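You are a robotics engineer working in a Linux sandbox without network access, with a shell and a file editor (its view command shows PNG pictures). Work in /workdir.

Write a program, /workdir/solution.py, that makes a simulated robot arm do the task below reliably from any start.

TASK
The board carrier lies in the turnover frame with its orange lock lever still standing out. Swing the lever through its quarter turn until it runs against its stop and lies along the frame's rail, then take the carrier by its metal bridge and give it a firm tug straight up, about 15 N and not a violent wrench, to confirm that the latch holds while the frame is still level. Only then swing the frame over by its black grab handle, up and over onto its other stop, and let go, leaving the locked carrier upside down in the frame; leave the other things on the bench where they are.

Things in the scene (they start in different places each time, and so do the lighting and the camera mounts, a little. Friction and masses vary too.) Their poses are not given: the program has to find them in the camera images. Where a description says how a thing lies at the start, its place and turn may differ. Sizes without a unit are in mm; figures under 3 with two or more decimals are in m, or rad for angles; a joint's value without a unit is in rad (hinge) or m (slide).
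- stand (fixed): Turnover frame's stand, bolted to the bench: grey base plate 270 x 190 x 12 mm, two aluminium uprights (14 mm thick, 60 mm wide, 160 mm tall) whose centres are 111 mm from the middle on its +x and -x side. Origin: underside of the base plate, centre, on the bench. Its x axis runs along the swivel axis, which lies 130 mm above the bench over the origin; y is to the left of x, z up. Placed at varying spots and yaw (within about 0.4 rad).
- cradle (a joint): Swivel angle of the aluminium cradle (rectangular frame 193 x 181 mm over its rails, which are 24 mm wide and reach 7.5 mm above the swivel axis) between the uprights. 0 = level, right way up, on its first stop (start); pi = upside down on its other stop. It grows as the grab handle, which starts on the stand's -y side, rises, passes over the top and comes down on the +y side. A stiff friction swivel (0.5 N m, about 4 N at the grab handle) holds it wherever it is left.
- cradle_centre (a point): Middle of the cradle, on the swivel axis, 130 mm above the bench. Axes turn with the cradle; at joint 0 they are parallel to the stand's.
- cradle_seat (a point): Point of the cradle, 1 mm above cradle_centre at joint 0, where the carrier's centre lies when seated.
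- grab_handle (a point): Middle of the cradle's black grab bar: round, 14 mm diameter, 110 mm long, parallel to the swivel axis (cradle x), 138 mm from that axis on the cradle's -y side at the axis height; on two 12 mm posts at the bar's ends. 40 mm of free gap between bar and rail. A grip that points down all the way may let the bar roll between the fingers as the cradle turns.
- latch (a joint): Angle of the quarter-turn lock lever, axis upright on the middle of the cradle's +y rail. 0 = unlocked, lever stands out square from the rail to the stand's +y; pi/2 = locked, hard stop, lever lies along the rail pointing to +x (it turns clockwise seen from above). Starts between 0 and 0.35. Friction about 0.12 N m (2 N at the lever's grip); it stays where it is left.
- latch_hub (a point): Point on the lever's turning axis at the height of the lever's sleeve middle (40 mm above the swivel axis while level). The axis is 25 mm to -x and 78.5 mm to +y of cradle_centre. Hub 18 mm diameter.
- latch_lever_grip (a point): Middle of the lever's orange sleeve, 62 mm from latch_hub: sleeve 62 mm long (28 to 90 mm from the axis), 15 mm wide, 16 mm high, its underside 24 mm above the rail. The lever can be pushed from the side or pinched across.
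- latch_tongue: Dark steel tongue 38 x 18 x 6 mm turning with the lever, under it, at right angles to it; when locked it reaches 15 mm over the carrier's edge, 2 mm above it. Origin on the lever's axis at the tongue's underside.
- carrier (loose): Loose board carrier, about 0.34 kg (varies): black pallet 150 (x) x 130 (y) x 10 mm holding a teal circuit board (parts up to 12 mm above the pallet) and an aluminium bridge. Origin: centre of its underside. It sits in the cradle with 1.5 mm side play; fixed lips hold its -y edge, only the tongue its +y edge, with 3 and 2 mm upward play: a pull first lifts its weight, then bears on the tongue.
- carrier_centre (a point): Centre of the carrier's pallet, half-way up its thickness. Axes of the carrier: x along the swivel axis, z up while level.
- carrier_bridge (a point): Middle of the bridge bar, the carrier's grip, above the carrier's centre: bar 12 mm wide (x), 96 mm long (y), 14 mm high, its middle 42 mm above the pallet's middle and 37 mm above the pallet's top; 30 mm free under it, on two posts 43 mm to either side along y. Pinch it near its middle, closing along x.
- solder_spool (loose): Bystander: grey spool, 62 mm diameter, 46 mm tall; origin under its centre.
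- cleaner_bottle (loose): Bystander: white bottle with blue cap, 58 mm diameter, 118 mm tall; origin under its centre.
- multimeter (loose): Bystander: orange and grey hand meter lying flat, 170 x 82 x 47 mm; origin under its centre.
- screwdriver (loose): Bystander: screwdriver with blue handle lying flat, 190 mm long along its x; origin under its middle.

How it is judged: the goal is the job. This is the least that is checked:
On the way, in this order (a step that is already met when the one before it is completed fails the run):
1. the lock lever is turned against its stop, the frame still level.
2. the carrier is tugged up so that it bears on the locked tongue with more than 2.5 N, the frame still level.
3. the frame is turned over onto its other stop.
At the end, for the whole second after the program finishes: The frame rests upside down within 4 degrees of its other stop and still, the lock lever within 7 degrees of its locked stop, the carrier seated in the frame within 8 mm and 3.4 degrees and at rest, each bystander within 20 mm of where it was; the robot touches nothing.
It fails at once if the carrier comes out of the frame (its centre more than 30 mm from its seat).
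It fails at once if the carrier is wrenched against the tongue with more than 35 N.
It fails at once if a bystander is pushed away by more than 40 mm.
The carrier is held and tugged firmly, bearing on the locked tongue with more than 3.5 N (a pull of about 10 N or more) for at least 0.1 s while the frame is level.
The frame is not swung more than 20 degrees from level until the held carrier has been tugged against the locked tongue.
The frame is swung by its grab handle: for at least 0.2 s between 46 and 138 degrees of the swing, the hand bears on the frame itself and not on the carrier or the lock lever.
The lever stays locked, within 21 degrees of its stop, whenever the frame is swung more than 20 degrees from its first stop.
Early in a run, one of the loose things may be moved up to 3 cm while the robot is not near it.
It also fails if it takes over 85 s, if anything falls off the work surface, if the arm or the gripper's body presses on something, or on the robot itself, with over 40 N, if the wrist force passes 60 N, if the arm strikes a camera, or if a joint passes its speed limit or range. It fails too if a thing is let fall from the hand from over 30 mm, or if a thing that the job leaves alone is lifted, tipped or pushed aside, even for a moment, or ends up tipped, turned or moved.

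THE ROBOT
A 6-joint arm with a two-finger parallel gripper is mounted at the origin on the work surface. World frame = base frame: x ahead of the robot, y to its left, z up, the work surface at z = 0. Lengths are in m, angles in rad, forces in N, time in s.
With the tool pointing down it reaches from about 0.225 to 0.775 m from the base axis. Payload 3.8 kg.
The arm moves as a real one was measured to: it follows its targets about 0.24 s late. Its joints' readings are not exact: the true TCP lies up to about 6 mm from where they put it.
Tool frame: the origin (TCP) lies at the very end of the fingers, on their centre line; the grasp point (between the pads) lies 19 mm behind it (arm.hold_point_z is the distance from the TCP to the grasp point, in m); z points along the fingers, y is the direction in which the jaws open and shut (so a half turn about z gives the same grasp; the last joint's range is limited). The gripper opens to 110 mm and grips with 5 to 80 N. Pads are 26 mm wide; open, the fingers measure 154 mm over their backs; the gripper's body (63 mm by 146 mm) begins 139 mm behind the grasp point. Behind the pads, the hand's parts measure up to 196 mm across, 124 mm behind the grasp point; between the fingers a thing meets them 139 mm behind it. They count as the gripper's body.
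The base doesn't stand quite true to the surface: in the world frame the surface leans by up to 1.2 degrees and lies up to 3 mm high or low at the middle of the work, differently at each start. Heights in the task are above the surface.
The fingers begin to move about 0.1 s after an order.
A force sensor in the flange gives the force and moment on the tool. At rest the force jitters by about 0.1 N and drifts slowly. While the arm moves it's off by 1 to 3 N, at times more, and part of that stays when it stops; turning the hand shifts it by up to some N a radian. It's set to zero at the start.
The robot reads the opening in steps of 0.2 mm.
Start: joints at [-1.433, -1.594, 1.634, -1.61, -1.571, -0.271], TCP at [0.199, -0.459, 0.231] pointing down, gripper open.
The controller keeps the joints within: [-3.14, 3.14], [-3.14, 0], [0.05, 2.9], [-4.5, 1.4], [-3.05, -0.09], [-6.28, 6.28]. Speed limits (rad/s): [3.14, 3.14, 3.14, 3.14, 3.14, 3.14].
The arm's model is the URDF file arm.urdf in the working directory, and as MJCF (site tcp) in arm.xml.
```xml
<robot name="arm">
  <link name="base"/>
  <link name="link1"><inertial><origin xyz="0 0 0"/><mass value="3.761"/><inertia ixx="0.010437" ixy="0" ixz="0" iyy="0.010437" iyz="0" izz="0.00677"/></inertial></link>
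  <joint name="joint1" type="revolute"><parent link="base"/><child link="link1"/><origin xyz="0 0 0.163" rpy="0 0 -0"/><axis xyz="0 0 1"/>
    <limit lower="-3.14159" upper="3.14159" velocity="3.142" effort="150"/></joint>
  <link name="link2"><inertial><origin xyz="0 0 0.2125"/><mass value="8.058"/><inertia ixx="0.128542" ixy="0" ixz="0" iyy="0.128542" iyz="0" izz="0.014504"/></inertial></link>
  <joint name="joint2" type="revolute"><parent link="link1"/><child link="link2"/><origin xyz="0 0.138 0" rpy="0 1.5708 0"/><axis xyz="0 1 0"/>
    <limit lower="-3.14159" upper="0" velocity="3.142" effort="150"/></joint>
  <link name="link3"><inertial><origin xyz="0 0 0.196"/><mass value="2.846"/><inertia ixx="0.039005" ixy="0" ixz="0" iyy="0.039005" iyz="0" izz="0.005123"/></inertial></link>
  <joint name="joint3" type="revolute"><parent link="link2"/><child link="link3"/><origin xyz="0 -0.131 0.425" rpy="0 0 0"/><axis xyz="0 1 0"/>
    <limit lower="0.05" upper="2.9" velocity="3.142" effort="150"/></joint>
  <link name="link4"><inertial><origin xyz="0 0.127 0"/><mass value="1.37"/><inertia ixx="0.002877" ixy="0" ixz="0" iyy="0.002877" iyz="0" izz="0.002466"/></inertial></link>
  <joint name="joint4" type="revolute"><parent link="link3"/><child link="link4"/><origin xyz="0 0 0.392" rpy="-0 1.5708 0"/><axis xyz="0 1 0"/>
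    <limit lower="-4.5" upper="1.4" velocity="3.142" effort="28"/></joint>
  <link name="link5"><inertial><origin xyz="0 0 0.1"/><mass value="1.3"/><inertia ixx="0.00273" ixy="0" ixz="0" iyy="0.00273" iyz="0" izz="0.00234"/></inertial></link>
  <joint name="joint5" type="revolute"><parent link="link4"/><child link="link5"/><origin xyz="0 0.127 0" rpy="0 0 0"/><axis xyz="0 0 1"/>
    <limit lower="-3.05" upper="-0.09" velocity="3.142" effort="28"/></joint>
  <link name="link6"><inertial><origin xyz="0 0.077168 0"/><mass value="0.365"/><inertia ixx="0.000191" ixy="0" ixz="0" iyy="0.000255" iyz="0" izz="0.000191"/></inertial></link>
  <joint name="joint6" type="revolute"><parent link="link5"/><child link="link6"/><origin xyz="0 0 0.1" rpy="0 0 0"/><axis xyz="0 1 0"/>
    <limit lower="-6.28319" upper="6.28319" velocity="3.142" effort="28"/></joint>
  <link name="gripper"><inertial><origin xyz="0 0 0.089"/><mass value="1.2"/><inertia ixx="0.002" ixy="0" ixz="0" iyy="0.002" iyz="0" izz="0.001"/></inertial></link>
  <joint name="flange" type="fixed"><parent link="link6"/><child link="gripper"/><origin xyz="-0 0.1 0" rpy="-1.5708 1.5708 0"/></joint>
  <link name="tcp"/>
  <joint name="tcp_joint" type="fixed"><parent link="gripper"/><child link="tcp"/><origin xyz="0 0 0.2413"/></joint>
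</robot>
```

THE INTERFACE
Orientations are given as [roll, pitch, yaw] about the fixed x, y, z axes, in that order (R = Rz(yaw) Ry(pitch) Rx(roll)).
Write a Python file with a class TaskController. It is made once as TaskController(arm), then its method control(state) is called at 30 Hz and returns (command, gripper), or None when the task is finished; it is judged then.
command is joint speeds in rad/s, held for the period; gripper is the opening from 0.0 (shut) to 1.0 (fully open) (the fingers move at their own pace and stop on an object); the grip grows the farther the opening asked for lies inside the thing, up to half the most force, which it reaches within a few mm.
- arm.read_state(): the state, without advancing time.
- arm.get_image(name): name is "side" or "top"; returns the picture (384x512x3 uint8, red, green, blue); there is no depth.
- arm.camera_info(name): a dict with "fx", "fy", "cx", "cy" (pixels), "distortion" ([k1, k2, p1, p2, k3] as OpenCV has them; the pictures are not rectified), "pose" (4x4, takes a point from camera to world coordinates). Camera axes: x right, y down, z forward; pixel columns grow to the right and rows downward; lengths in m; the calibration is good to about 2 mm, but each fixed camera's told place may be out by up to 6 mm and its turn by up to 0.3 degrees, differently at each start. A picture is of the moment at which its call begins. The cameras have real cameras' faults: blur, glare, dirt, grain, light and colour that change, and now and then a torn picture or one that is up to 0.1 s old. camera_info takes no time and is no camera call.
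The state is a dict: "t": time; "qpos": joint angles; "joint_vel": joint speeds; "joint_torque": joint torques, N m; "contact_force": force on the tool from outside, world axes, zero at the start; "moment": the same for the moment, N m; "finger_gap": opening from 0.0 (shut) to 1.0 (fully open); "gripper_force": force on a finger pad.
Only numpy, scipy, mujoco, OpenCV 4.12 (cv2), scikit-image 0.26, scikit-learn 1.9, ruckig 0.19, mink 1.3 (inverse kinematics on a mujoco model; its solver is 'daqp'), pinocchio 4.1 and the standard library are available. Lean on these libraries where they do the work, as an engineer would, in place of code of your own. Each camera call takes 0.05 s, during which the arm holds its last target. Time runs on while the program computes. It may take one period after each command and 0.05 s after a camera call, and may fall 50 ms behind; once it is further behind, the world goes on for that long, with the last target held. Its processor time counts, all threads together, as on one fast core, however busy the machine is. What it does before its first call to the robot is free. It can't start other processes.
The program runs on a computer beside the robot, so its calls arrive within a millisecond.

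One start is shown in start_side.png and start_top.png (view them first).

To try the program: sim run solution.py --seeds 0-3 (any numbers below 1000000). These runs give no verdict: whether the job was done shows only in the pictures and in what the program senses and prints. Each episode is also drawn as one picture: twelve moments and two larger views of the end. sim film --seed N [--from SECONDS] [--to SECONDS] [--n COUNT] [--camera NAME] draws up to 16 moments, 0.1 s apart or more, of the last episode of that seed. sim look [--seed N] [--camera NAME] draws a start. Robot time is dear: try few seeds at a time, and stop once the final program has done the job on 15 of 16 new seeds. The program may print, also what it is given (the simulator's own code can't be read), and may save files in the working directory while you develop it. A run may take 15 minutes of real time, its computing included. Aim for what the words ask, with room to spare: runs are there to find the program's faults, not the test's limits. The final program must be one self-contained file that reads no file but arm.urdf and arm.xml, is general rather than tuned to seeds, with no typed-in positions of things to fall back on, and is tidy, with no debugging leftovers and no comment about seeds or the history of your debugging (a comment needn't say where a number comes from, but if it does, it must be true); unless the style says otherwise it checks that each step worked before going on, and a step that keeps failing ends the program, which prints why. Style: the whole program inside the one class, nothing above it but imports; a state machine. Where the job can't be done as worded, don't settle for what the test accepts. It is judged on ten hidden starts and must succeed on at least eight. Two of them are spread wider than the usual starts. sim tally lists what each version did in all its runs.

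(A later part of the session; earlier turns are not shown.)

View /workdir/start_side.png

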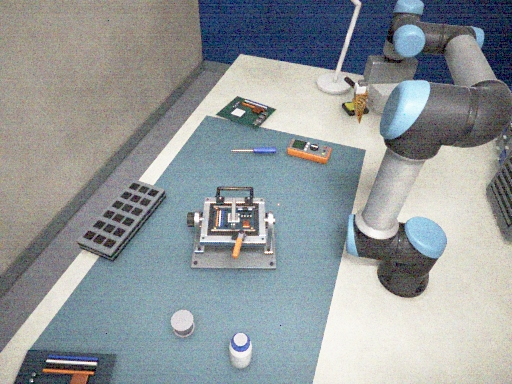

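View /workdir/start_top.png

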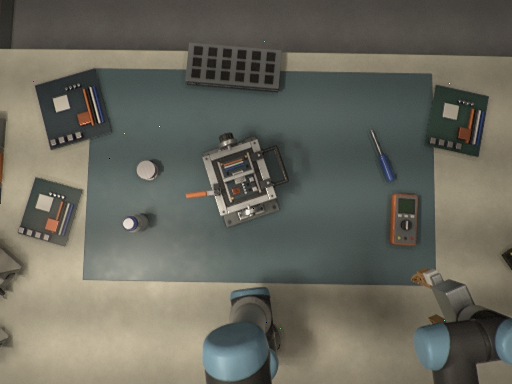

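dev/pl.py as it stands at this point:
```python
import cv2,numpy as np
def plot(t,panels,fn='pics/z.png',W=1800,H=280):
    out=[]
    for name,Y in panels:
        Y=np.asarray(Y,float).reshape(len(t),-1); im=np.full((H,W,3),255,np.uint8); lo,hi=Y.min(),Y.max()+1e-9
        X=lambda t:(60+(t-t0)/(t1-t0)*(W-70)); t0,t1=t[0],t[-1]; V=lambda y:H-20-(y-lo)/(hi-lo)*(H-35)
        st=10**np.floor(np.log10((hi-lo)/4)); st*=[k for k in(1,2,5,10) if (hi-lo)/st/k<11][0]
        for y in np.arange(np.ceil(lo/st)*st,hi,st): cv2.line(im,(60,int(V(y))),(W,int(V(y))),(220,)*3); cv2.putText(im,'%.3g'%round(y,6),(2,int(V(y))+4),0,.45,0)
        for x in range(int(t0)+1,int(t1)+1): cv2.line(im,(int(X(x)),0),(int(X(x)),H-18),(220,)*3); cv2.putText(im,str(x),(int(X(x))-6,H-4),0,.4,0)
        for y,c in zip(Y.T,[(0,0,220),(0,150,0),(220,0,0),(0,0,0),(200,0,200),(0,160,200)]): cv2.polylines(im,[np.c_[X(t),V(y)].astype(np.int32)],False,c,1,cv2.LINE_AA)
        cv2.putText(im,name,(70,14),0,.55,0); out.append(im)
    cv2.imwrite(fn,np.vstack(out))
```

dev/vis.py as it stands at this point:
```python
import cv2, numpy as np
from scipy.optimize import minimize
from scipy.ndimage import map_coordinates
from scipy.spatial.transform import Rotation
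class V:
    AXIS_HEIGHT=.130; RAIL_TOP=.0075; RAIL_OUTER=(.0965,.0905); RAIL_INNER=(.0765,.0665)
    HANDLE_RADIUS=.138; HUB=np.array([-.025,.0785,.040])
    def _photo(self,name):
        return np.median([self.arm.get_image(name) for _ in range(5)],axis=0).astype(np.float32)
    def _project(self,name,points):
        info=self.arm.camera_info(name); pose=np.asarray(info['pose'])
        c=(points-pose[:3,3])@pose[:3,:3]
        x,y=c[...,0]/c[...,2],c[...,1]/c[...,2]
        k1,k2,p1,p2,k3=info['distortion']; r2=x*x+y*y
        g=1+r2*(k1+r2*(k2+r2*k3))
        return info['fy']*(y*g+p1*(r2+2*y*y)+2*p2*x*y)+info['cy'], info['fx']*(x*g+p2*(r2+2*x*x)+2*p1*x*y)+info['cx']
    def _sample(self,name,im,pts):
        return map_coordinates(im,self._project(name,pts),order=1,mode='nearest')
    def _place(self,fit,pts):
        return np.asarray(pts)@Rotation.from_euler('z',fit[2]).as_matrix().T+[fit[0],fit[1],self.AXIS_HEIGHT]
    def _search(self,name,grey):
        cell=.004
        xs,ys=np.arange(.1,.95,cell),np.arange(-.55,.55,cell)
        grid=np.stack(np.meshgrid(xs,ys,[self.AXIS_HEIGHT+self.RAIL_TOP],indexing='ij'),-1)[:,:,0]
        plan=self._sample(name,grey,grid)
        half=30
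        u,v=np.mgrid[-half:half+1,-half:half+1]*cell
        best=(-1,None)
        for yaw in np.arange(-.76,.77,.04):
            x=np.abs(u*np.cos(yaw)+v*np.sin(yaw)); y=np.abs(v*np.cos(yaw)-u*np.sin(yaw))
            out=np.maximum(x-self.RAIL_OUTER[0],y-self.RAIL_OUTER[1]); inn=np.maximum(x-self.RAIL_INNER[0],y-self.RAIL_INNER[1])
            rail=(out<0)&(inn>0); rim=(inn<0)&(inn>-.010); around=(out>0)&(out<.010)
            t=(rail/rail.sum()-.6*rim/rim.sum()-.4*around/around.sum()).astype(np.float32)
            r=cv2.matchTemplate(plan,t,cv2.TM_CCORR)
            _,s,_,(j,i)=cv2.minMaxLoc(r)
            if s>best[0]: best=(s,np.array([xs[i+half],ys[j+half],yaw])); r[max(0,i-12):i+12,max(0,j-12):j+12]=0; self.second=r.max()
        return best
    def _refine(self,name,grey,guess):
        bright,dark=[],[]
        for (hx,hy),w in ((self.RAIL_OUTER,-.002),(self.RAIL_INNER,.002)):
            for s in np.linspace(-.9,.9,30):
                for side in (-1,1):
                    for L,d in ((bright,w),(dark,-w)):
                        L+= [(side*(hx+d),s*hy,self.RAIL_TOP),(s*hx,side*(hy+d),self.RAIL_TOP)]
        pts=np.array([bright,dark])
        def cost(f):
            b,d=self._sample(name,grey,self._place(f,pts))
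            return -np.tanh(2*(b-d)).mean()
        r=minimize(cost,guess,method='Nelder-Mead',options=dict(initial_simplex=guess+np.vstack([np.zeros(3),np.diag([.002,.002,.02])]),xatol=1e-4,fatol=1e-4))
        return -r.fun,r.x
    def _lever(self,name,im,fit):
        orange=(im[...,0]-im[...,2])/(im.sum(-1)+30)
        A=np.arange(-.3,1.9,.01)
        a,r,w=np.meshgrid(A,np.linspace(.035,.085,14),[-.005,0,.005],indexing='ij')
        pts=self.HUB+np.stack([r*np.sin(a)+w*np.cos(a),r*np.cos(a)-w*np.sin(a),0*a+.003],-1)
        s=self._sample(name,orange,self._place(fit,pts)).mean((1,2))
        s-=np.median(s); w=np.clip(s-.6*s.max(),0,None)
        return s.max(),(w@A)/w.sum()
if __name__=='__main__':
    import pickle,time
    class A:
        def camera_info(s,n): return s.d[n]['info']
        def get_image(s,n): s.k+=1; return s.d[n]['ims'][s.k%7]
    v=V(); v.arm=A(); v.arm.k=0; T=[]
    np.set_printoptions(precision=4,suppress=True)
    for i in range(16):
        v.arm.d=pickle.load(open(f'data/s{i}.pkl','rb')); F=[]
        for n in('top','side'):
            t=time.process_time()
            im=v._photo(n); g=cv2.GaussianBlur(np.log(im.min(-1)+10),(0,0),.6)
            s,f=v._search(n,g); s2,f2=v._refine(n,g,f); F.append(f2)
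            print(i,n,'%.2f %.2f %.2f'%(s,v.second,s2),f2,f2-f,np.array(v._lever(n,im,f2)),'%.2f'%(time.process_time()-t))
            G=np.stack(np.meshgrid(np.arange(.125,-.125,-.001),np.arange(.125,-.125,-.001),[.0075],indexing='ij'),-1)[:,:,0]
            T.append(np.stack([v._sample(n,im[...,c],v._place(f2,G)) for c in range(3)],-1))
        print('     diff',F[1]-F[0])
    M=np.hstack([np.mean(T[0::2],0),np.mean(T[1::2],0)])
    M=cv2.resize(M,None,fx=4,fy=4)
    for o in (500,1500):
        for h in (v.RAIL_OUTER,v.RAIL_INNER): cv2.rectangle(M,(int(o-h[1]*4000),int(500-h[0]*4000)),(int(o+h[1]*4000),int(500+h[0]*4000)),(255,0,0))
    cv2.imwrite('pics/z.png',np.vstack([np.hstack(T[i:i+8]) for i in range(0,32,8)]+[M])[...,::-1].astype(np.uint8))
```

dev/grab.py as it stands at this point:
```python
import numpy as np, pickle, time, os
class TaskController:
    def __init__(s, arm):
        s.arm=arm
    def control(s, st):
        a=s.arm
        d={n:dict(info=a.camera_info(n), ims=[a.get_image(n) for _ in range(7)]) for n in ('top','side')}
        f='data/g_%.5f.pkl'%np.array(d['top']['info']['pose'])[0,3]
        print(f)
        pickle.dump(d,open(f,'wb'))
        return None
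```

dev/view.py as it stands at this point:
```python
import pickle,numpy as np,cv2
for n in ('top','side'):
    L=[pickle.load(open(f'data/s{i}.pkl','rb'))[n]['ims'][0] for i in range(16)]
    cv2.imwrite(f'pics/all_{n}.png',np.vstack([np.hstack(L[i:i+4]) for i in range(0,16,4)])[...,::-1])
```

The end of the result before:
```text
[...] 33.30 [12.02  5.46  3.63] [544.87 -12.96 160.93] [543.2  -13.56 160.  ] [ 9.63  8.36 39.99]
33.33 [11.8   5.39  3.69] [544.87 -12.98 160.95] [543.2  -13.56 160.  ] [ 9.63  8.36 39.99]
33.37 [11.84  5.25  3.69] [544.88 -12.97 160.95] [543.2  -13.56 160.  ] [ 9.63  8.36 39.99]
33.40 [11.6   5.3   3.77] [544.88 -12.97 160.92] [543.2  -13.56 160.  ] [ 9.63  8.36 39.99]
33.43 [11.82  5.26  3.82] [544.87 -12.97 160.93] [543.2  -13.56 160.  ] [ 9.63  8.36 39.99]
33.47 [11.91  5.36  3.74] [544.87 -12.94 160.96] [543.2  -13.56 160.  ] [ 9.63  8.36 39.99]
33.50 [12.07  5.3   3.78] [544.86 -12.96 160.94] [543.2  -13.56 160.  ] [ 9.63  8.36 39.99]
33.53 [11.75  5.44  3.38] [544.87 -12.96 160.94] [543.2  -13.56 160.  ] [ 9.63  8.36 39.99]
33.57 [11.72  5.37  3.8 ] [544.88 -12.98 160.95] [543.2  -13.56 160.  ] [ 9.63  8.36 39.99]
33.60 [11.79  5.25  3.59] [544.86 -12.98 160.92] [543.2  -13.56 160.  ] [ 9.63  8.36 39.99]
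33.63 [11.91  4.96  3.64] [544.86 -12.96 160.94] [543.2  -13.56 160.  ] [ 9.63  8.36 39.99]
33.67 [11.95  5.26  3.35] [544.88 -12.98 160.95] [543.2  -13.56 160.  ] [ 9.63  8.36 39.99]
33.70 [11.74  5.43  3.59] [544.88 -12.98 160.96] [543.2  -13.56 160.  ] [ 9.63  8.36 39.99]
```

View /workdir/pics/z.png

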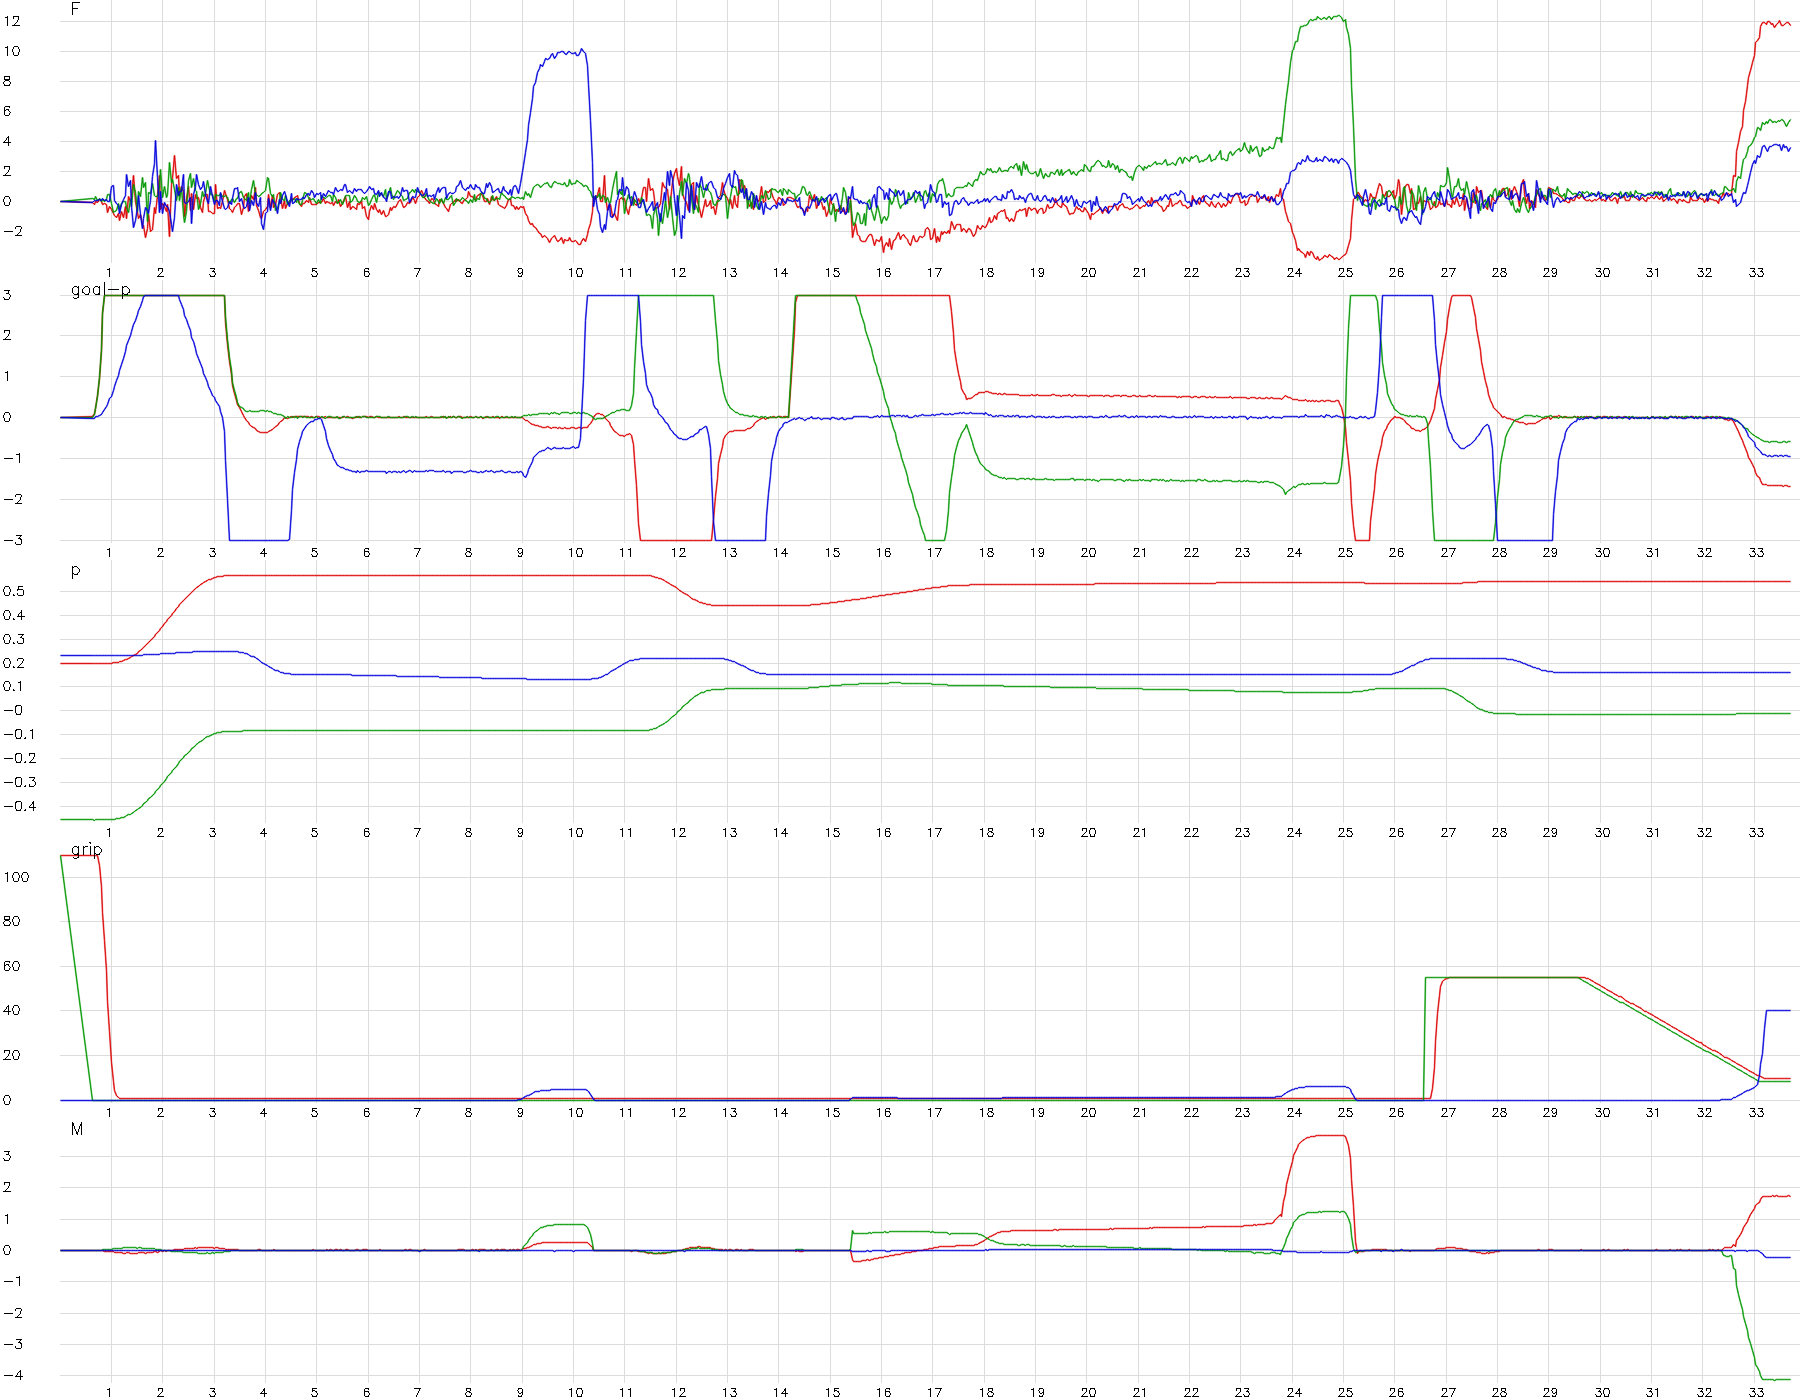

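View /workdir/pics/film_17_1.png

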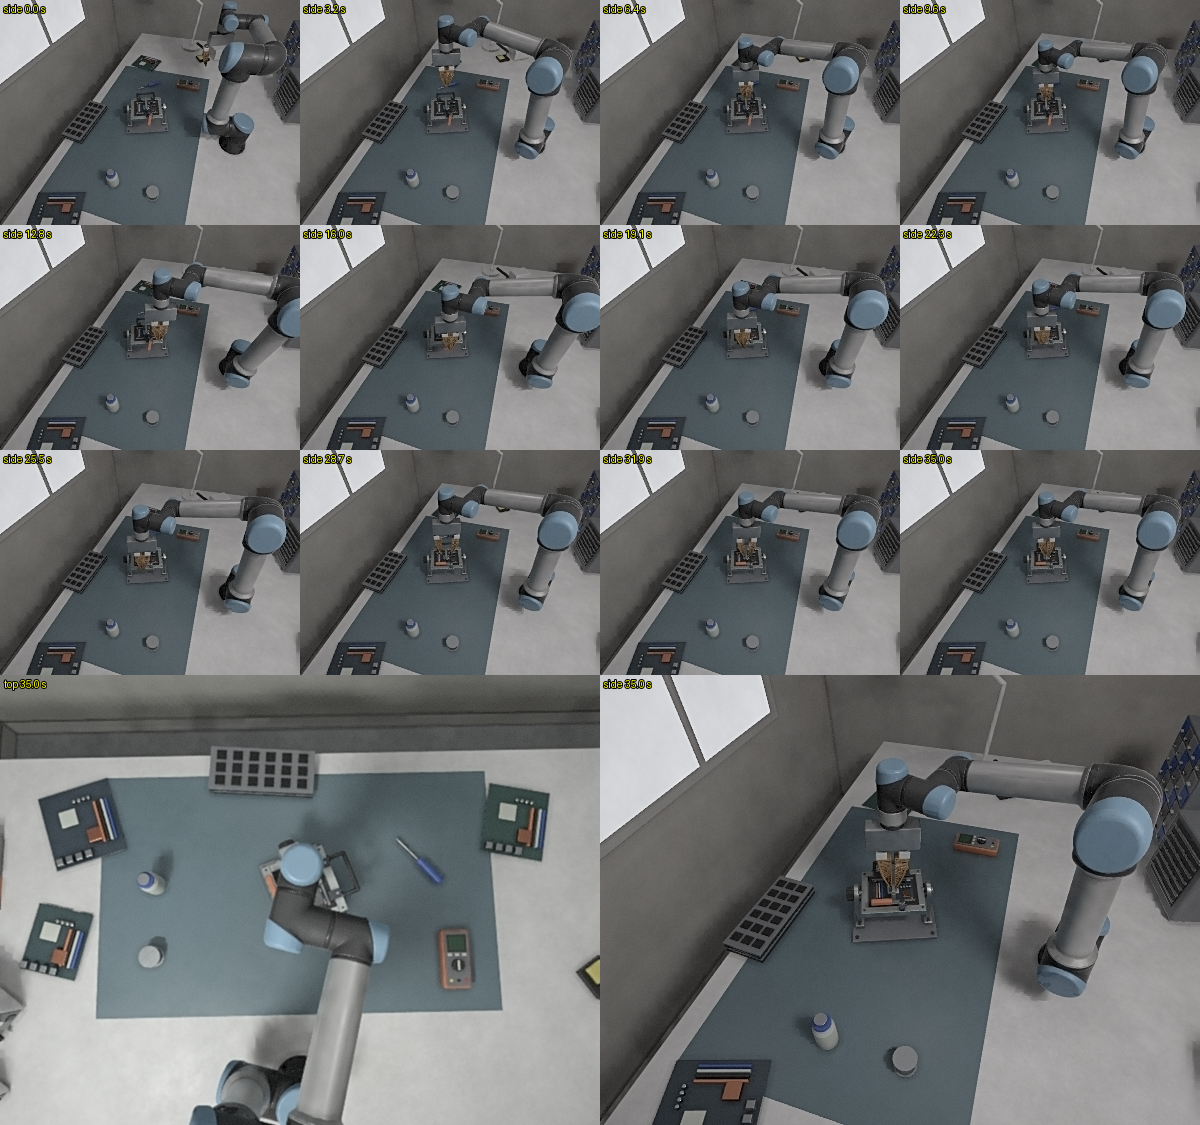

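```bash
cd /workdir; cat > solution.py <<'E'
import cv2
import mujoco
import numpy as np
from scipy.ndimage import map_coordinates
from scipy.optimize import minimize
from scipy.spatial.transform import Rotation


class TaskController:
    """Lock the carrier in the turnover frame, tug-test the latch, turn the frame over.

    A state machine:
        locate -> touch_rail -> lock_lever -> grip_bridge -> tug
               -> grip_handle -> swing -> inspect -> done
    Each state is a generator that yields once per control period and returns the
    name of the next state. A state whose check fails raises StepFailed; the hand
    then backs away (state "recover") and the step is tried again or given up.

    The cameras place the frame to about a centimetre; touch does the rest.
    Positions and forces are in the stand's axes, from the cradle's centre, unless
    they are called world. Units: m, rad, N, s. The tool always points down.
    """

    class StepFailed(Exception):
        """A step's check failed; retry_from names the state to go back to, if another."""

        def __init__(self, reason, retry_from=None):
            super().__init__(reason)
            self.retry_from = retry_from

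    X, Y, Z = np.eye(3)
    CAMERAS = ("top", "side")
    PERIOD = 1 / 30
    MAX_TRIES = 3
    TIME_LIMIT = 84.0

    # The frame and the carrier.
    AXIS_HEIGHT = 0.130
    RAIL_TOP = 0.0075
    RAIL_OUTER = (0.0965, 0.0905)
    RAIL_INNER = (0.0765, 0.0665)
    LATCH_HUB = np.array([-0.025, 0.0785, 0.040])
    BRIDGE_WIDTH = 0.012
    HANDLE_RADIUS = 0.138
    HANDLE_WIDTH = 0.014

    # The robot.
    FULL_OPENING = 0.110
    MAX_JOINT_SPEED = 2.0
    SETTLE_TIME = 0.5
    YIELD_GAIN = 0.0003         # m/s per N of force error

    # Where the fingertips go.
    CLEAR_HEIGHT = 0.085
    LEVER_PUSH_RADIUS = 0.070
    LEVER_PUSH_HEIGHT = 0.020
    BRIDGE_GRIP_HEIGHT = 0.025
    APPROACH_OPENING = 0.046

    # Forces.
    BUMP_FORCE = 6.0
    LEVER_STOP_FORCE = 7.0
    TUG_FORCE = 15.0
    BRIDGE_SQUEEZE = 35.0
    HANDLE_SQUEEZE = 20.0
    SWING_STOP_FORCE = 6.0      # on top of the swivel's drag
    JAM_FORCE = 28.0

    def __init__(self, arm):
        self.arm = arm
        self.model = mujoco.MjModel.from_xml_path("arm.xml")
        self.data = mujoco.MjData(self.model)
        self.tcp_site = self.model.site("tcp").id

        self.origin = np.zeros(3)   # cradle centre, world
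        self.axes = np.eye(3)       # stand's axes, world
        self.yaw = 0.0
        self.fits = {}              # (x, y, yaw) of the frame as each camera sees it
        self.lever_angle = 0.0
        self.swing_angle = 0.0
        self.force_zero = np.zeros(3)

        self.sensed = None
        self.joint_target = None
        self.target = None          # fingertips
        self.heading = None         # world direction in which the jaws open
        self.opening = self.FULL_OPENING

        self.states = {
            "locate": self._locate,
            "touch_rail": self._touch_rail,
            "lock_lever": self._lock_lever,
            "grip_bridge": self._grip_bridge,
            "tug": self._tug,
            "grip_handle": self._grip_handle,
            "swing": self._swing,
            "inspect": self._inspect,
            "recover": self._recover,
        }
        self.failures = dict.fromkeys(self.states, 0)
        self.after_recovery = None
        self._enter("locate")

    # ------------------------------------------------------------ state machine

    def control(self, state):
        self.sensed = state
        if self.joint_target is None:
            self.joint_target = np.array(state["qpos"])
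            self.target, rotation = self._forward(self.joint_target)
            self.heading = np.arctan2(rotation[1, 1], rotation[0, 1])
        if state["t"] > self.TIME_LIMIT:
            print(f"Giving up: out of time in {self.state}.")
            return None
        while self.state != "done":
            try:
                next(self.activity)
                return self._joint_speeds(), self.opening / self.FULL_OPENING
            except StopIteration as finished:
                self._enter(finished.value)
            except self.StepFailed as failure:
                self._handle_failure(failure)
        return None

    def _enter(self, name):
        self.state = name
        self.activity = None if name == "done" else self.states[name]()

    def _handle_failure(self, failure):
        self.failures[self.state] += 1
        if self.failures[self.state] < self.MAX_TRIES:
            print(f"{self.state} failed: {failure}. Trying again.")
            self.after_recovery = failure.retry_from or self.state
        else:
            print(f"Giving up: {self.state} failed {self.MAX_TRIES} times: {failure}.")
            self.after_recovery = "done"
        self._enter("recover")

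    # ------------------------------------------------------------------- states

    def _locate(self):
        """Find the frame in both cameras, and the lever's angle."""
        photos = {name: self._photo(name) for name in self.CAMERAS}
        fits = {name: self._find_frame(name, photo) for name, photo in photos.items()}
        fits = {name: fit for name, fit in fits.items() if fit is not None}
        if not fits:
            raise self.StepFailed("neither camera shows the frame")
        if np.any(np.ptp(list(fits.values()), axis=0) > (0.03, 0.03, 0.08)):
            raise self.StepFailed("the cameras disagree about where the frame is")
        angles = [self._find_lever(name, photos[name], fit) for name, fit in fits.items()]
        angles = [angle for angle in angles if angle is not None]
        if not angles:
            raise self.StepFailed("neither camera shows the lock lever")

        self.fits = fits
        self.lever_angle = min(angles)
        x, y, self.yaw = np.mean(list(fits.values()), axis=0)
        self.origin = np.array([x, y, self.AXIS_HEIGHT])
        self.axes = Rotation.from_euler("z", self.yaw).as_matrix()
        self.target = (self.target - self.origin) @ self.axes
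        yield
        return "touch_rail"

    def _touch_rail(self):
        """Measure the frame's height on the -y rail, where a touch bears on the first stop."""
        spot = np.array([0.0, -self.LATCH_HUB[1], self.RAIL_TOP])
        self.opening = 0.0
        yield from self._travel_above(spot, self.yaw)
        yield from self._descend(spot[2] + 0.016)
        touched = yield from self._feel(-self.Z, speed=0.007, reach=0.032, force=3.0)
        if not touched:
            raise self.StepFailed("felt no rail where the cameras put it")
        self._shift_origin(self.Z * (self.tip[2] - spot[2]))
        yield from self._rise()
        return "lock_lever"

    def _lock_lever(self):
        """Push the lever round with the shut fingers until it is felt and seen on its stop."""
        def on_arc(angle):
            place = self.LATCH_HUB[:2] + self.LEVER_PUSH_RADIUS * np.array([np.sin(angle), np.cos(angle)])
            return np.append(place, self.LEVER_PUSH_HEIGHT)

        first, last = self.lever_angle - 0.7, 1.1
        self.opening = 0.0
        yield from self._travel_above(on_arc(first), self.yaw)
        yield from self._descend(self.LEVER_PUSH_HEIGHT)
        for share in self._ramp(3.5):
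            self.target = on_arc(first + share * (last - first))
            yield
            if np.linalg.norm(self.force) > self.LEVER_STOP_FORCE + 2:
                self.target = self.tip
                break
        stopped = yield from self._feel(-self.Y, speed=0.007, reach=0.040, force=self.LEVER_STOP_FORCE)
        yield from self._move(self.target + 0.015 * self.Y, speed=0.05)
        yield from self._rise()
        yield from self._travel_above(np.zeros(3), self.yaw)
        yield from self._wait(self.SETTLE_TIME)

        angles = self._look(self._find_lever)
        if angles:
            self.lever_angle = min(angles, key=lambda angle: abs(angle - np.pi / 2))
        if not stopped:
            raise self.StepFailed("felt no stop behind the lever")
        if not angles or abs(self.lever_angle - np.pi / 2) > 0.15:
            raise self.StepFailed("the lever is not seen lying along the rail")
        print(f"Lever on its stop, seen at {np.degrees(self.lever_angle):.0f} degrees.")
        return "grip_bridge"

    def _grip_bridge(self):
        """Pinch the middle of the carrier's bridge."""
        self.opening = self.APPROACH_OPENING
        yield from self._travel_above(np.zeros(3), self.yaw)
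        yield from self._descend(self.BRIDGE_GRIP_HEIGHT)
        yield from self._pinch(self.X, self.BRIDGE_WIDTH, self.BRIDGE_SQUEEZE)
        self._shift_origin(self.X * self.tip[0])
        return "tug"

    def _tug(self):
        """Pull straight up, hold the pull, and set the carrier down again."""
        seat = self.target.copy()
        pulls = []
        for _ in self._ticks(6.0):
            pull, lift = -self.force[2], self.tip[2] - seat[2]
            if abs(pull - self.TUG_FORCE) < 1.5:
                pulls.append(pull)
            held = len(pulls) * self.PERIOD > 0.6
            if held or lift > 0.012:
                break
            self._give_way(self.force + self.TUG_FORCE * self.Z)
            yield
        held = held and self._holding(self.BRIDGE_WIDTH)
        yield from self._move(seat, speed=0.01)
        yield from self._release()
        if not held:
            raise self.StepFailed(
                f"the latch did not take the pull ({pull:.1f} N at {lift * 1000:.1f} mm of lift)", "lock_lever")
        print(f"Latch held a tug of {np.mean(pulls):.1f} N at {lift * 1000:.1f} mm of lift.")
        yield from self._rise()
        return "grip_handle"

    def _grip_handle(self):
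        """Pinch the middle of the grab bar, lightly enough to let it roll between the pads."""
        grip = self._on_swing(self.swing_angle)
        self.opening = self.APPROACH_OPENING
        yield from self._travel_above(grip, self.yaw + np.pi / 2)
        yield from self._descend(grip[2])
        yield from self._pinch(self.Y, self.HANDLE_WIDTH, self.HANDLE_SQUEEZE)
        if self.swing_angle == 0.0:
            self._shift_origin(self.Y * (self.tip[1] - grip[1]))
        return "swing"

    def _swing(self):
        """Carry the handle over the top, then creep on until the other stop is felt."""
        first, last = self.swing_angle, np.pi - 0.15
        for share in self._ramp(1.0 + 3.5 * abs(last - first)):
            yield from self._swing_to(first + share * (last - first))

        drags = []
        while len(drags) < 20 or np.mean(drags[-2:]) < np.median(drags) + self.SWING_STOP_FORCE:
            if self.swing_angle > np.pi + 0.2:
                raise self.StepFailed("felt no stop under the frame", "grip_handle")
            drags.append((yield from self._swing_to(self.swing_angle + 0.05 * self.PERIOD)))
        for _ in self._ticks(0.8):
            self._give_way(self.force - 2.0 * self.Z)
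            yield
        yield from self._release()
        yield from self._rise()
        return "inspect"

    def _inspect(self):
        """Stand clear and look whether the handle lies on the far side."""
        yield from self._travel_above(self._on_swing(0.0), self.heading)
        yield from self._wait(self.SETTLE_TIME)
        angles = self._look(self._find_handle)
        if not angles:
            raise self.StepFailed("neither camera shows the grab handle")
        self.swing_angle = min(angles, key=lambda angle: abs(angle - np.pi))
        if abs(self.swing_angle - np.pi) > 0.15:
            raise self.StepFailed("the frame is not seen on its other stop", "grip_handle")
        print(f"Frame on its other stop, seen at {np.degrees(self.swing_angle):.0f} degrees.")
        return "done"

    def _recover(self):
        """After a failed step: stop, let go of whatever is held and back away upwards."""
        self.target = self.tip
        yield from self._wait(self.SETTLE_TIME)
        if self.fits:
            if self.gap > 0.004:
                yield from self._release()
            yield from self._rise()
        return self.after_recovery

    # ------------------------------------------------------------------ motions

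    def _ticks(self, duration):
        return range(int(np.ceil(duration / self.PERIOD)))

    def _wait(self, duration):
        for _ in self._ticks(duration):
            yield

    def _ramp(self, duration):
        """Shares from 0 to 1, one per period, starting and ending at rest."""
        return (1 - np.cos(np.linspace(0, np.pi, len(self._ticks(duration)) + 1)[1:])) / 2

    def _move(self, goal, speed, heading=None):
        """Move in a straight line at the given mean speed."""
        start, start_heading = self.target, self.heading
        turn = 0.0 if heading is None else heading - start_heading
        for share in self._ramp(0.25 + max(np.linalg.norm(goal - start) / speed, abs(turn))):
            self.target = start + share * (goal - start)
            self.heading = start_heading + share * turn
            yield

    def _clear_height(self):
        return self.CLEAR_HEIGHT + self.HANDLE_RADIUS * abs(np.sin(self.swing_angle))

    def _rise(self):
        yield from self._move(np.append(self.target[:2], self._clear_height()), speed=0.12)

    def _travel_above(self, point, heading):
        yield from self._move(np.append(point[:2], self._clear_height()), speed=0.22, heading=heading)

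    def _descend(self, height):
        """Go down through what should be free space, and zero the force sensor there."""
        yield from self._settle_and_zero()
        for _ in self._move(np.append(self.target[:2], height), speed=0.05):
            yield
            if self.force[2] > self.BUMP_FORCE:
                raise self.StepFailed("the fingers met something on the way down")
        yield from self._settle_and_zero()

    def _settle_and_zero(self):
        readings = []
        for _ in self._ticks(self.SETTLE_TIME):
            yield
            readings.append(self.sensed["contact_force"])
        self.force_zero = np.mean(readings[-4:], axis=0)

    def _feel(self, direction, speed, reach, force):
        """Creep along direction until resisted with force; return whether that happened."""
        for _ in self._ticks(reach / speed):
            if -self.force @ direction > force:
                self.target = self.tip + 0.001 * direction
                yield from self._wait(0.4)
                if -self.force @ direction > 0.7 * force:
                    return True
            self.target = self.target + direction * speed * self.PERIOD
            yield
        return False

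    def _give_way(self, force):
        self.target = self.target + self.YIELD_GAIN * self.PERIOD * force

    def _pinch(self, axis, width, squeeze):
        """Close along axis on a bar, moving the hand so that the bar ends up midway."""
        centred = False
        while self.opening > width:
            self.opening -= 0.018 * self.PERIOD
            yield
            push = self.force @ axis
            if abs(push) > 2.0 and not centred:
                centred = True
                self.opening = self.gap
                offset = np.sign(push) * max(self.gap - width, 0.0) / 2
                yield from self._move(self.target + offset * axis, speed=0.03)
                yield from self._wait(0.3)
        for _ in self._ticks(1.5):
            self._regulate_squeeze(squeeze)
            self._give_way(axis * (self.force @ axis))
            yield
        if not self._holding(width):
            raise self.StepFailed(f"no bar between the fingers (opening {self.gap * 1000:.1f} mm)")

    def _regulate_squeeze(self, squeeze):
        change = 0.00012 * (self.sensed["gripper_force"] - squeeze) * self.PERIOD
        self.opening = max(self.opening + change, 0.0)

    def _release(self):
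        yield from self._wait(0.3)
        start = self.opening
        for share in self._ramp(0.5):
            self.opening = start + share * (self.APPROACH_OPENING - 0.008 - start)
            yield
        yield from self._wait(0.2)

    def _on_swing(self, angle):
        """Where the fingertips are when they hold the grab bar at this cradle angle."""
        bar = self.HANDLE_RADIUS * np.array([0.0, -np.cos(angle), np.sin(angle)])
        return bar - self.arm.hold_point_z * self.Z

    def _swing_to(self, angle):
        """One period along the handle's circle, giving way across it; return the drag."""
        tangent = np.array([0.0, np.sin(angle), np.cos(angle)])
        self.target = self.target + self._on_swing(angle) - self._on_swing(self.swing_angle)
        self.swing_angle = angle
        self._give_way(self.force - tangent * (self.force @ tangent))
        self._regulate_squeeze(self.HANDLE_SQUEEZE)
        yield
        if np.linalg.norm(self.force) > self.JAM_FORCE:
            raise self.StepFailed("the frame jammed", "grip_handle")
        if not self._holding(self.HANDLE_WIDTH):
            raise self.StepFailed("the handle slipped out", "grip_handle")
        return -self.force @ tangent

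    # --------------------------------------------------- sensing and kinematics

    @property
    def tip(self):
        return (self._forward(self.sensed["qpos"])[0] - self.origin) @ self.axes

    @property
    def force(self):
        return (np.asarray(self.sensed["contact_force"]) - self.force_zero) @ self.axes

    @property
    def gap(self):
        return self.sensed["finger_gap"] * self.FULL_OPENING

    def _holding(self, width):
        return abs(self.gap - width) < 0.005 and self.sensed["gripper_force"] > 4.0

    def _shift_origin(self, shift):
        """Correct the frame's estimated place without moving the hand."""
        self.origin = self.origin + self.axes @ shift
        self.target = self.target - shift

    def _forward(self, joints):
        """World position and rotation of the TCP."""
        self.data.qpos[:] = joints
        mujoco.mj_kinematics(self.model, self.data)
        site = self.data.site(self.tcp_site)
        return site.xpos.copy(), site.xmat.reshape(3, 3).copy()

    def _joint_speeds(self):
        """Speeds that bring the joint target onto the hand's target within one period."""
        position = self.origin + self.axes @ self.target
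        rotation = Rotation.from_euler("xz", [np.pi, self.heading + np.pi / 2]).as_matrix()
        joints = self.joint_target.copy()
        jacobian = np.zeros((6, 6))
        for _ in range(3):
            at, turned = self._forward(joints)
            mujoco.mj_comPos(self.model, self.data)
            mujoco.mj_jacSite(self.model, self.data, jacobian[:3], jacobian[3:], self.tcp_site)
            error = np.append(position - at, Rotation.from_matrix(rotation @ turned.T).as_rotvec())
            joints += jacobian.T @ np.linalg.solve(jacobian @ jacobian.T + 1e-4 * np.eye(6), error)
        joints = np.clip(joints, *(self.model.jnt_range + [0.05, -0.05]).T)
        speeds = (joints - self.joint_target) / self.PERIOD
        speeds /= max(1.0, np.abs(speeds).max() / self.MAX_JOINT_SPEED)
        self.joint_target = self.joint_target + speeds * self.PERIOD
        return speeds

    # ------------------------------------------------------------------- vision

    def _photo(self, camera):
        """Median of several pictures, against grain and torn pictures."""
        return np.median([self.arm.get_image(camera) for _ in range(5)], axis=0).astype(np.float32)

    def _look(self, finder):
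        """What finder reports in each camera that shows the thing."""
        found = [finder(name, self._photo(name), fit) for name, fit in self.fits.items()]
        return [value for value in found if value is not None]

    def _sample(self, camera, image, world_points):
        """Values of a one-channel image where the world points appear in it."""
        info = self.arm.camera_info(camera)
        pose = np.asarray(info["pose"])
        matrix = np.array([[info["fx"], 0, info["cx"]], [0, info["fy"], info["cy"]], [0, 0, 1]])
        points = (world_points.reshape(-1, 3) - pose[:3, 3]) @ pose[:3, :3]
        pixels = cv2.projectPoints(points, np.zeros(3), np.zeros(3), matrix, np.asarray(info["distortion"]))[0]
        values = map_coordinates(image, pixels[:, 0, ::-1].T, order=1, mode="nearest")
        return values.reshape(world_points.shape[:-1])

    def _sample_frame(self, camera, image, fit, points):
        """The same for points of a frame that stands at fit = (x, y, yaw)."""
        axes = Rotation.from_euler("z", fit[2]).as_matrix()
        return self._sample(camera, image, points @ axes.T + [fit[0], fit[1], self.AXIS_HEIGHT])

    @staticmethod
    def _whiteness(photo):
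        """Logarithmic, so that its differences hardly depend on the lighting."""
        return cv2.GaussianBlur(np.log(photo.min(axis=-1) + 10), (0, 0), 0.6)

    def _find_frame(self, camera, photo):
        """World (x, y, yaw) of the level frame, or None."""
        image = self._whiteness(photo)
        contrast, guess = self._search_rails(camera, image)
        return self._fit_rail_edges(camera, image, guess) if contrast > 0.22 else None

    def _search_rails(self, camera, image):
        """Match the bright ring of rails round the black pallet in a plan view of the bench."""
        cell, half = 0.004, 30
        xs, ys = np.arange(0.1, 0.95, cell), np.arange(-0.55, 0.55, cell)
        grid = np.stack(np.meshgrid(xs, ys, self.AXIS_HEIGHT + self.RAIL_TOP, indexing="ij"), axis=-1)
        plan = self._sample(camera, image, grid[:, :, 0])
        u, v = np.mgrid[-half:half + 1, -half:half + 1] * cell
        matches = []
        for yaw in np.linspace(-0.76, 0.76, 39):
            x = np.abs(u * np.cos(yaw) + v * np.sin(yaw))
            y = np.abs(v * np.cos(yaw) - u * np.sin(yaw))
            outer = np.maximum(x - self.RAIL_OUTER[0], y - self.RAIL_OUTER[1])
            inner = np.maximum(x - self.RAIL_INNER[0], y - self.RAIL_INNER[1])
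            rails = (outer < 0) & (inner > 0)
            pallet = (inner < 0) & (inner > -0.01)
            around = (outer > 0) & (outer < 0.01)
            template = rails / rails.sum() - 0.6 * pallet / pallet.sum() - 0.4 * around / around.sum()
            scores = cv2.matchTemplate(plan, template.astype(np.float32), cv2.TM_CCORR)
            _, contrast, _, (column, row) = cv2.minMaxLoc(scores)
            matches.append((contrast, np.array([xs[row + half], ys[column + half], yaw])))
        return max(matches, key=lambda match: match[0])

    def _fit_rail_edges(self, camera, image, guess):
        """Refine (x, y, yaw) for the most contrast across the rails' edges."""
        def outline(half_size, grow):
            along = np.linspace(-0.9, 0.9, 30)
            x, y = half_size
            return ([(side * (x + grow), s * y, self.RAIL_TOP) for side in (-1, 1) for s in along]
                    + [(s * x, side * (y + grow), self.RAIL_TOP) for side in (-1, 1) for s in along])

        points = np.array([outline(self.RAIL_OUTER, -step) + outline(self.RAIL_INNER, step)
                           for step in (0.002, -0.002)])

        def cost(fit):
            on_rail, off_rail = self._sample_frame(camera, image, fit, points)
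            return -np.tanh(2 * (on_rail - off_rail)).mean()

        simplex = guess + np.vstack([np.zeros(3), np.diag([0.002, 0.002, 0.02])])
        return minimize(cost, guess, method="Nelder-Mead", options={"initial_simplex": simplex}).x

    def _find_lever(self, camera, photo, fit):
        """Latch angle at which the orange sleeve is seen, or None."""
        orange = (photo[..., 0] - photo[..., 2]) / (photo.sum(axis=-1) + 30)
        angles = np.arange(-0.4, 2.0, 0.01)
        a, along, across = np.meshgrid(angles, np.linspace(0.035, 0.085, 14), [-0.005, 0, 0.005], indexing="ij")
        sleeve = np.stack([along * np.sin(a) + across * np.cos(a),
                           along * np.cos(a) - across * np.sin(a), np.zeros_like(a)], axis=-1)
        scores = self._sample_frame(camera, orange, fit, self.LATCH_HUB + sleeve).mean(axis=(1, 2))
        return self._peak(angles, scores - np.median(scores), least=0.07)

    def _find_handle(self, camera, photo, fit):
        """Cradle angle at which the grab bar is seen as a dark line, or None."""
        image = self._whiteness(photo)
        lines = cv2.morphologyEx(image, cv2.MORPH_BLACKHAT, cv2.getStructuringElement(cv2.MORPH_ELLIPSE, (11, 11)))
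        angles = np.arange(np.pi - 0.5, np.pi + 0.2, 0.01)
        a, along = np.meshgrid(angles, np.linspace(-0.05, 0.05, 25), indexing="ij")
        bar = np.stack([along, -self.HANDLE_RADIUS * np.cos(a), self.HANDLE_RADIUS * np.sin(a)], axis=-1)
        scores = np.quantile(self._sample_frame(camera, lines, fit, bar), 0.25, axis=1)
        return self._peak(angles, scores, least=0.1)

    @staticmethod
    def _peak(angles, scores, least):
        """Middle of the highest peak of scores, or None if it is lower than least."""
        if scores.max() < least:
            return None
        near = np.abs(angles - angles[scores.argmax()]) < 0.25
        return np.average(angles, weights=near * np.maximum(scores - 0.6 * scores.max(), 0))
E
cat > dev/mk.py <<'E'
import sys
s=open('solution.py').read().replace('class TaskController:','class Base:')
s+='''
import pickle
class TaskController(Base):
    def __init__(s,arm):
        super().__init__(arm); s.log=[]; s.ph=[]
    def _photo(s,c):
        p=super()._photo(c); s.ph.append((s.state,c,p.astype(np.uint8))); return p
    def _shift_origin(s,d):
        print(s.state,'shift',np.round(d*1e3,1)); super()._shift_origin(d)
    def _feel(s,*a,**k):
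        r=yield from super()._feel(*a,**k); print('feel',r,np.round(s.tip*1e3,1),np.round(s.force,1)); return r
    def _peak(s,a,sc,least):
        r=Base._peak(a,sc,least); print('  peak',round(float(sc.max()),2),r and round(np.degrees(r),1)); return r
    def control(s,st):
        r=super().control(st)
        s.log.append(dict(st,tip=s.tip,target=s.target.copy(),f=s.force,state=s.state,op=s.opening,ang=s.swing_angle,m=st['moment']@s.axes))
        if r is None:
            f='data/l_%.5f.pkl'%s.arm.camera_info('top')['pose'][0][3]; print(f)
            pickle.dump(dict(log=s.log,ph=s.ph,fits=s.fits,info={c:s.arm.camera_info(c) for c in s.CAMERAS}),open(f,'wb'))
        return r
'''
if len(sys.argv)>1: s+=open(sys.argv[1]).read()
open('dev/t.py','w').write(s)
E
cat > dev/plot.py <<'E'
import pickle,numpy as np,sys; from pl import plot
L=pickle.load(open(sys.argv[1],'rb'))['log']; g=lambda k:np.array([l[k] for l in L]); t=g('t'); p=g('tip'); sw=g('state')=='swing'
a=np.arctan2(p[:,2]+.0189,-p[:,1]); f=g('f')
plot(t,[('F',f),('drag,radialF,dr mm',sw[:,None]*np.c_[-(f[:,1]*np.sin(a)+f[:,2]*np.cos(a)),-f[:,1]*np.cos(a)+f[:,2]*np.sin(a),1e3*(np.hypot(p[:,1],p[:,2]+.0189)-.138)]),('tip',p),('grip',np.clip(np.c_[110*g('finger_gap'),1e3*g('op'),g('gripper_force')],0,50)),('M',g('m'))])
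E
python3 dev/mk.py; sim run dev/t.py --seeds 1; python3 dev/plot.py data/l_0.39733.pkl
```

View /workdir/pics/z.png

```text
seed 1: stopped at 42.20 s: the force at the wrist passed 60 N (42.2 s, 0.2 s of it while the program computed)
  peaks (forces smoothed over 0.04 s; joint_speed as a share of its limit): {'wrist_N': 60.41, 'joint_speed': 0.46}
  printed:
      peak 0.27 12.3
      peak 0.26 13.3
    feel True [  0.2 -78.7   3.2] [-1.8  1.6  7.5]
    touch_rail shift [-0.  -0.  -4.3]
    feel True [37.6 87.9 20. ] [-0.3  7.9  2.1]
      peak 0.24 90.4
      peak 0.29 92.0
    Lever on its stop, seen at 90 degrees.
    grip_bridge shift [2.9 0.  0. ]
    Latch held a tug of 15.0 N at 2.8 mm of lift.
seed 1 drawn, picture: /workdir/pics/film_18_1.png
1 run
Traceback (most recent call last):
  File "/workdir/dev/plot.py", line 2, in <module>
    L=pickle.load(open(sys.argv[1],'rb'))['log']; g=lambda k:np.array([l[k] for l in L]); t=g('t'); p=g('tip'); sw=g('state')=='swing'
                  ~~~~^^^^^^^^^^^^^^^^^^
FileNotFoundError: [Errno 2] No such file or directory: 'data/l_0.39733.pkl'
```

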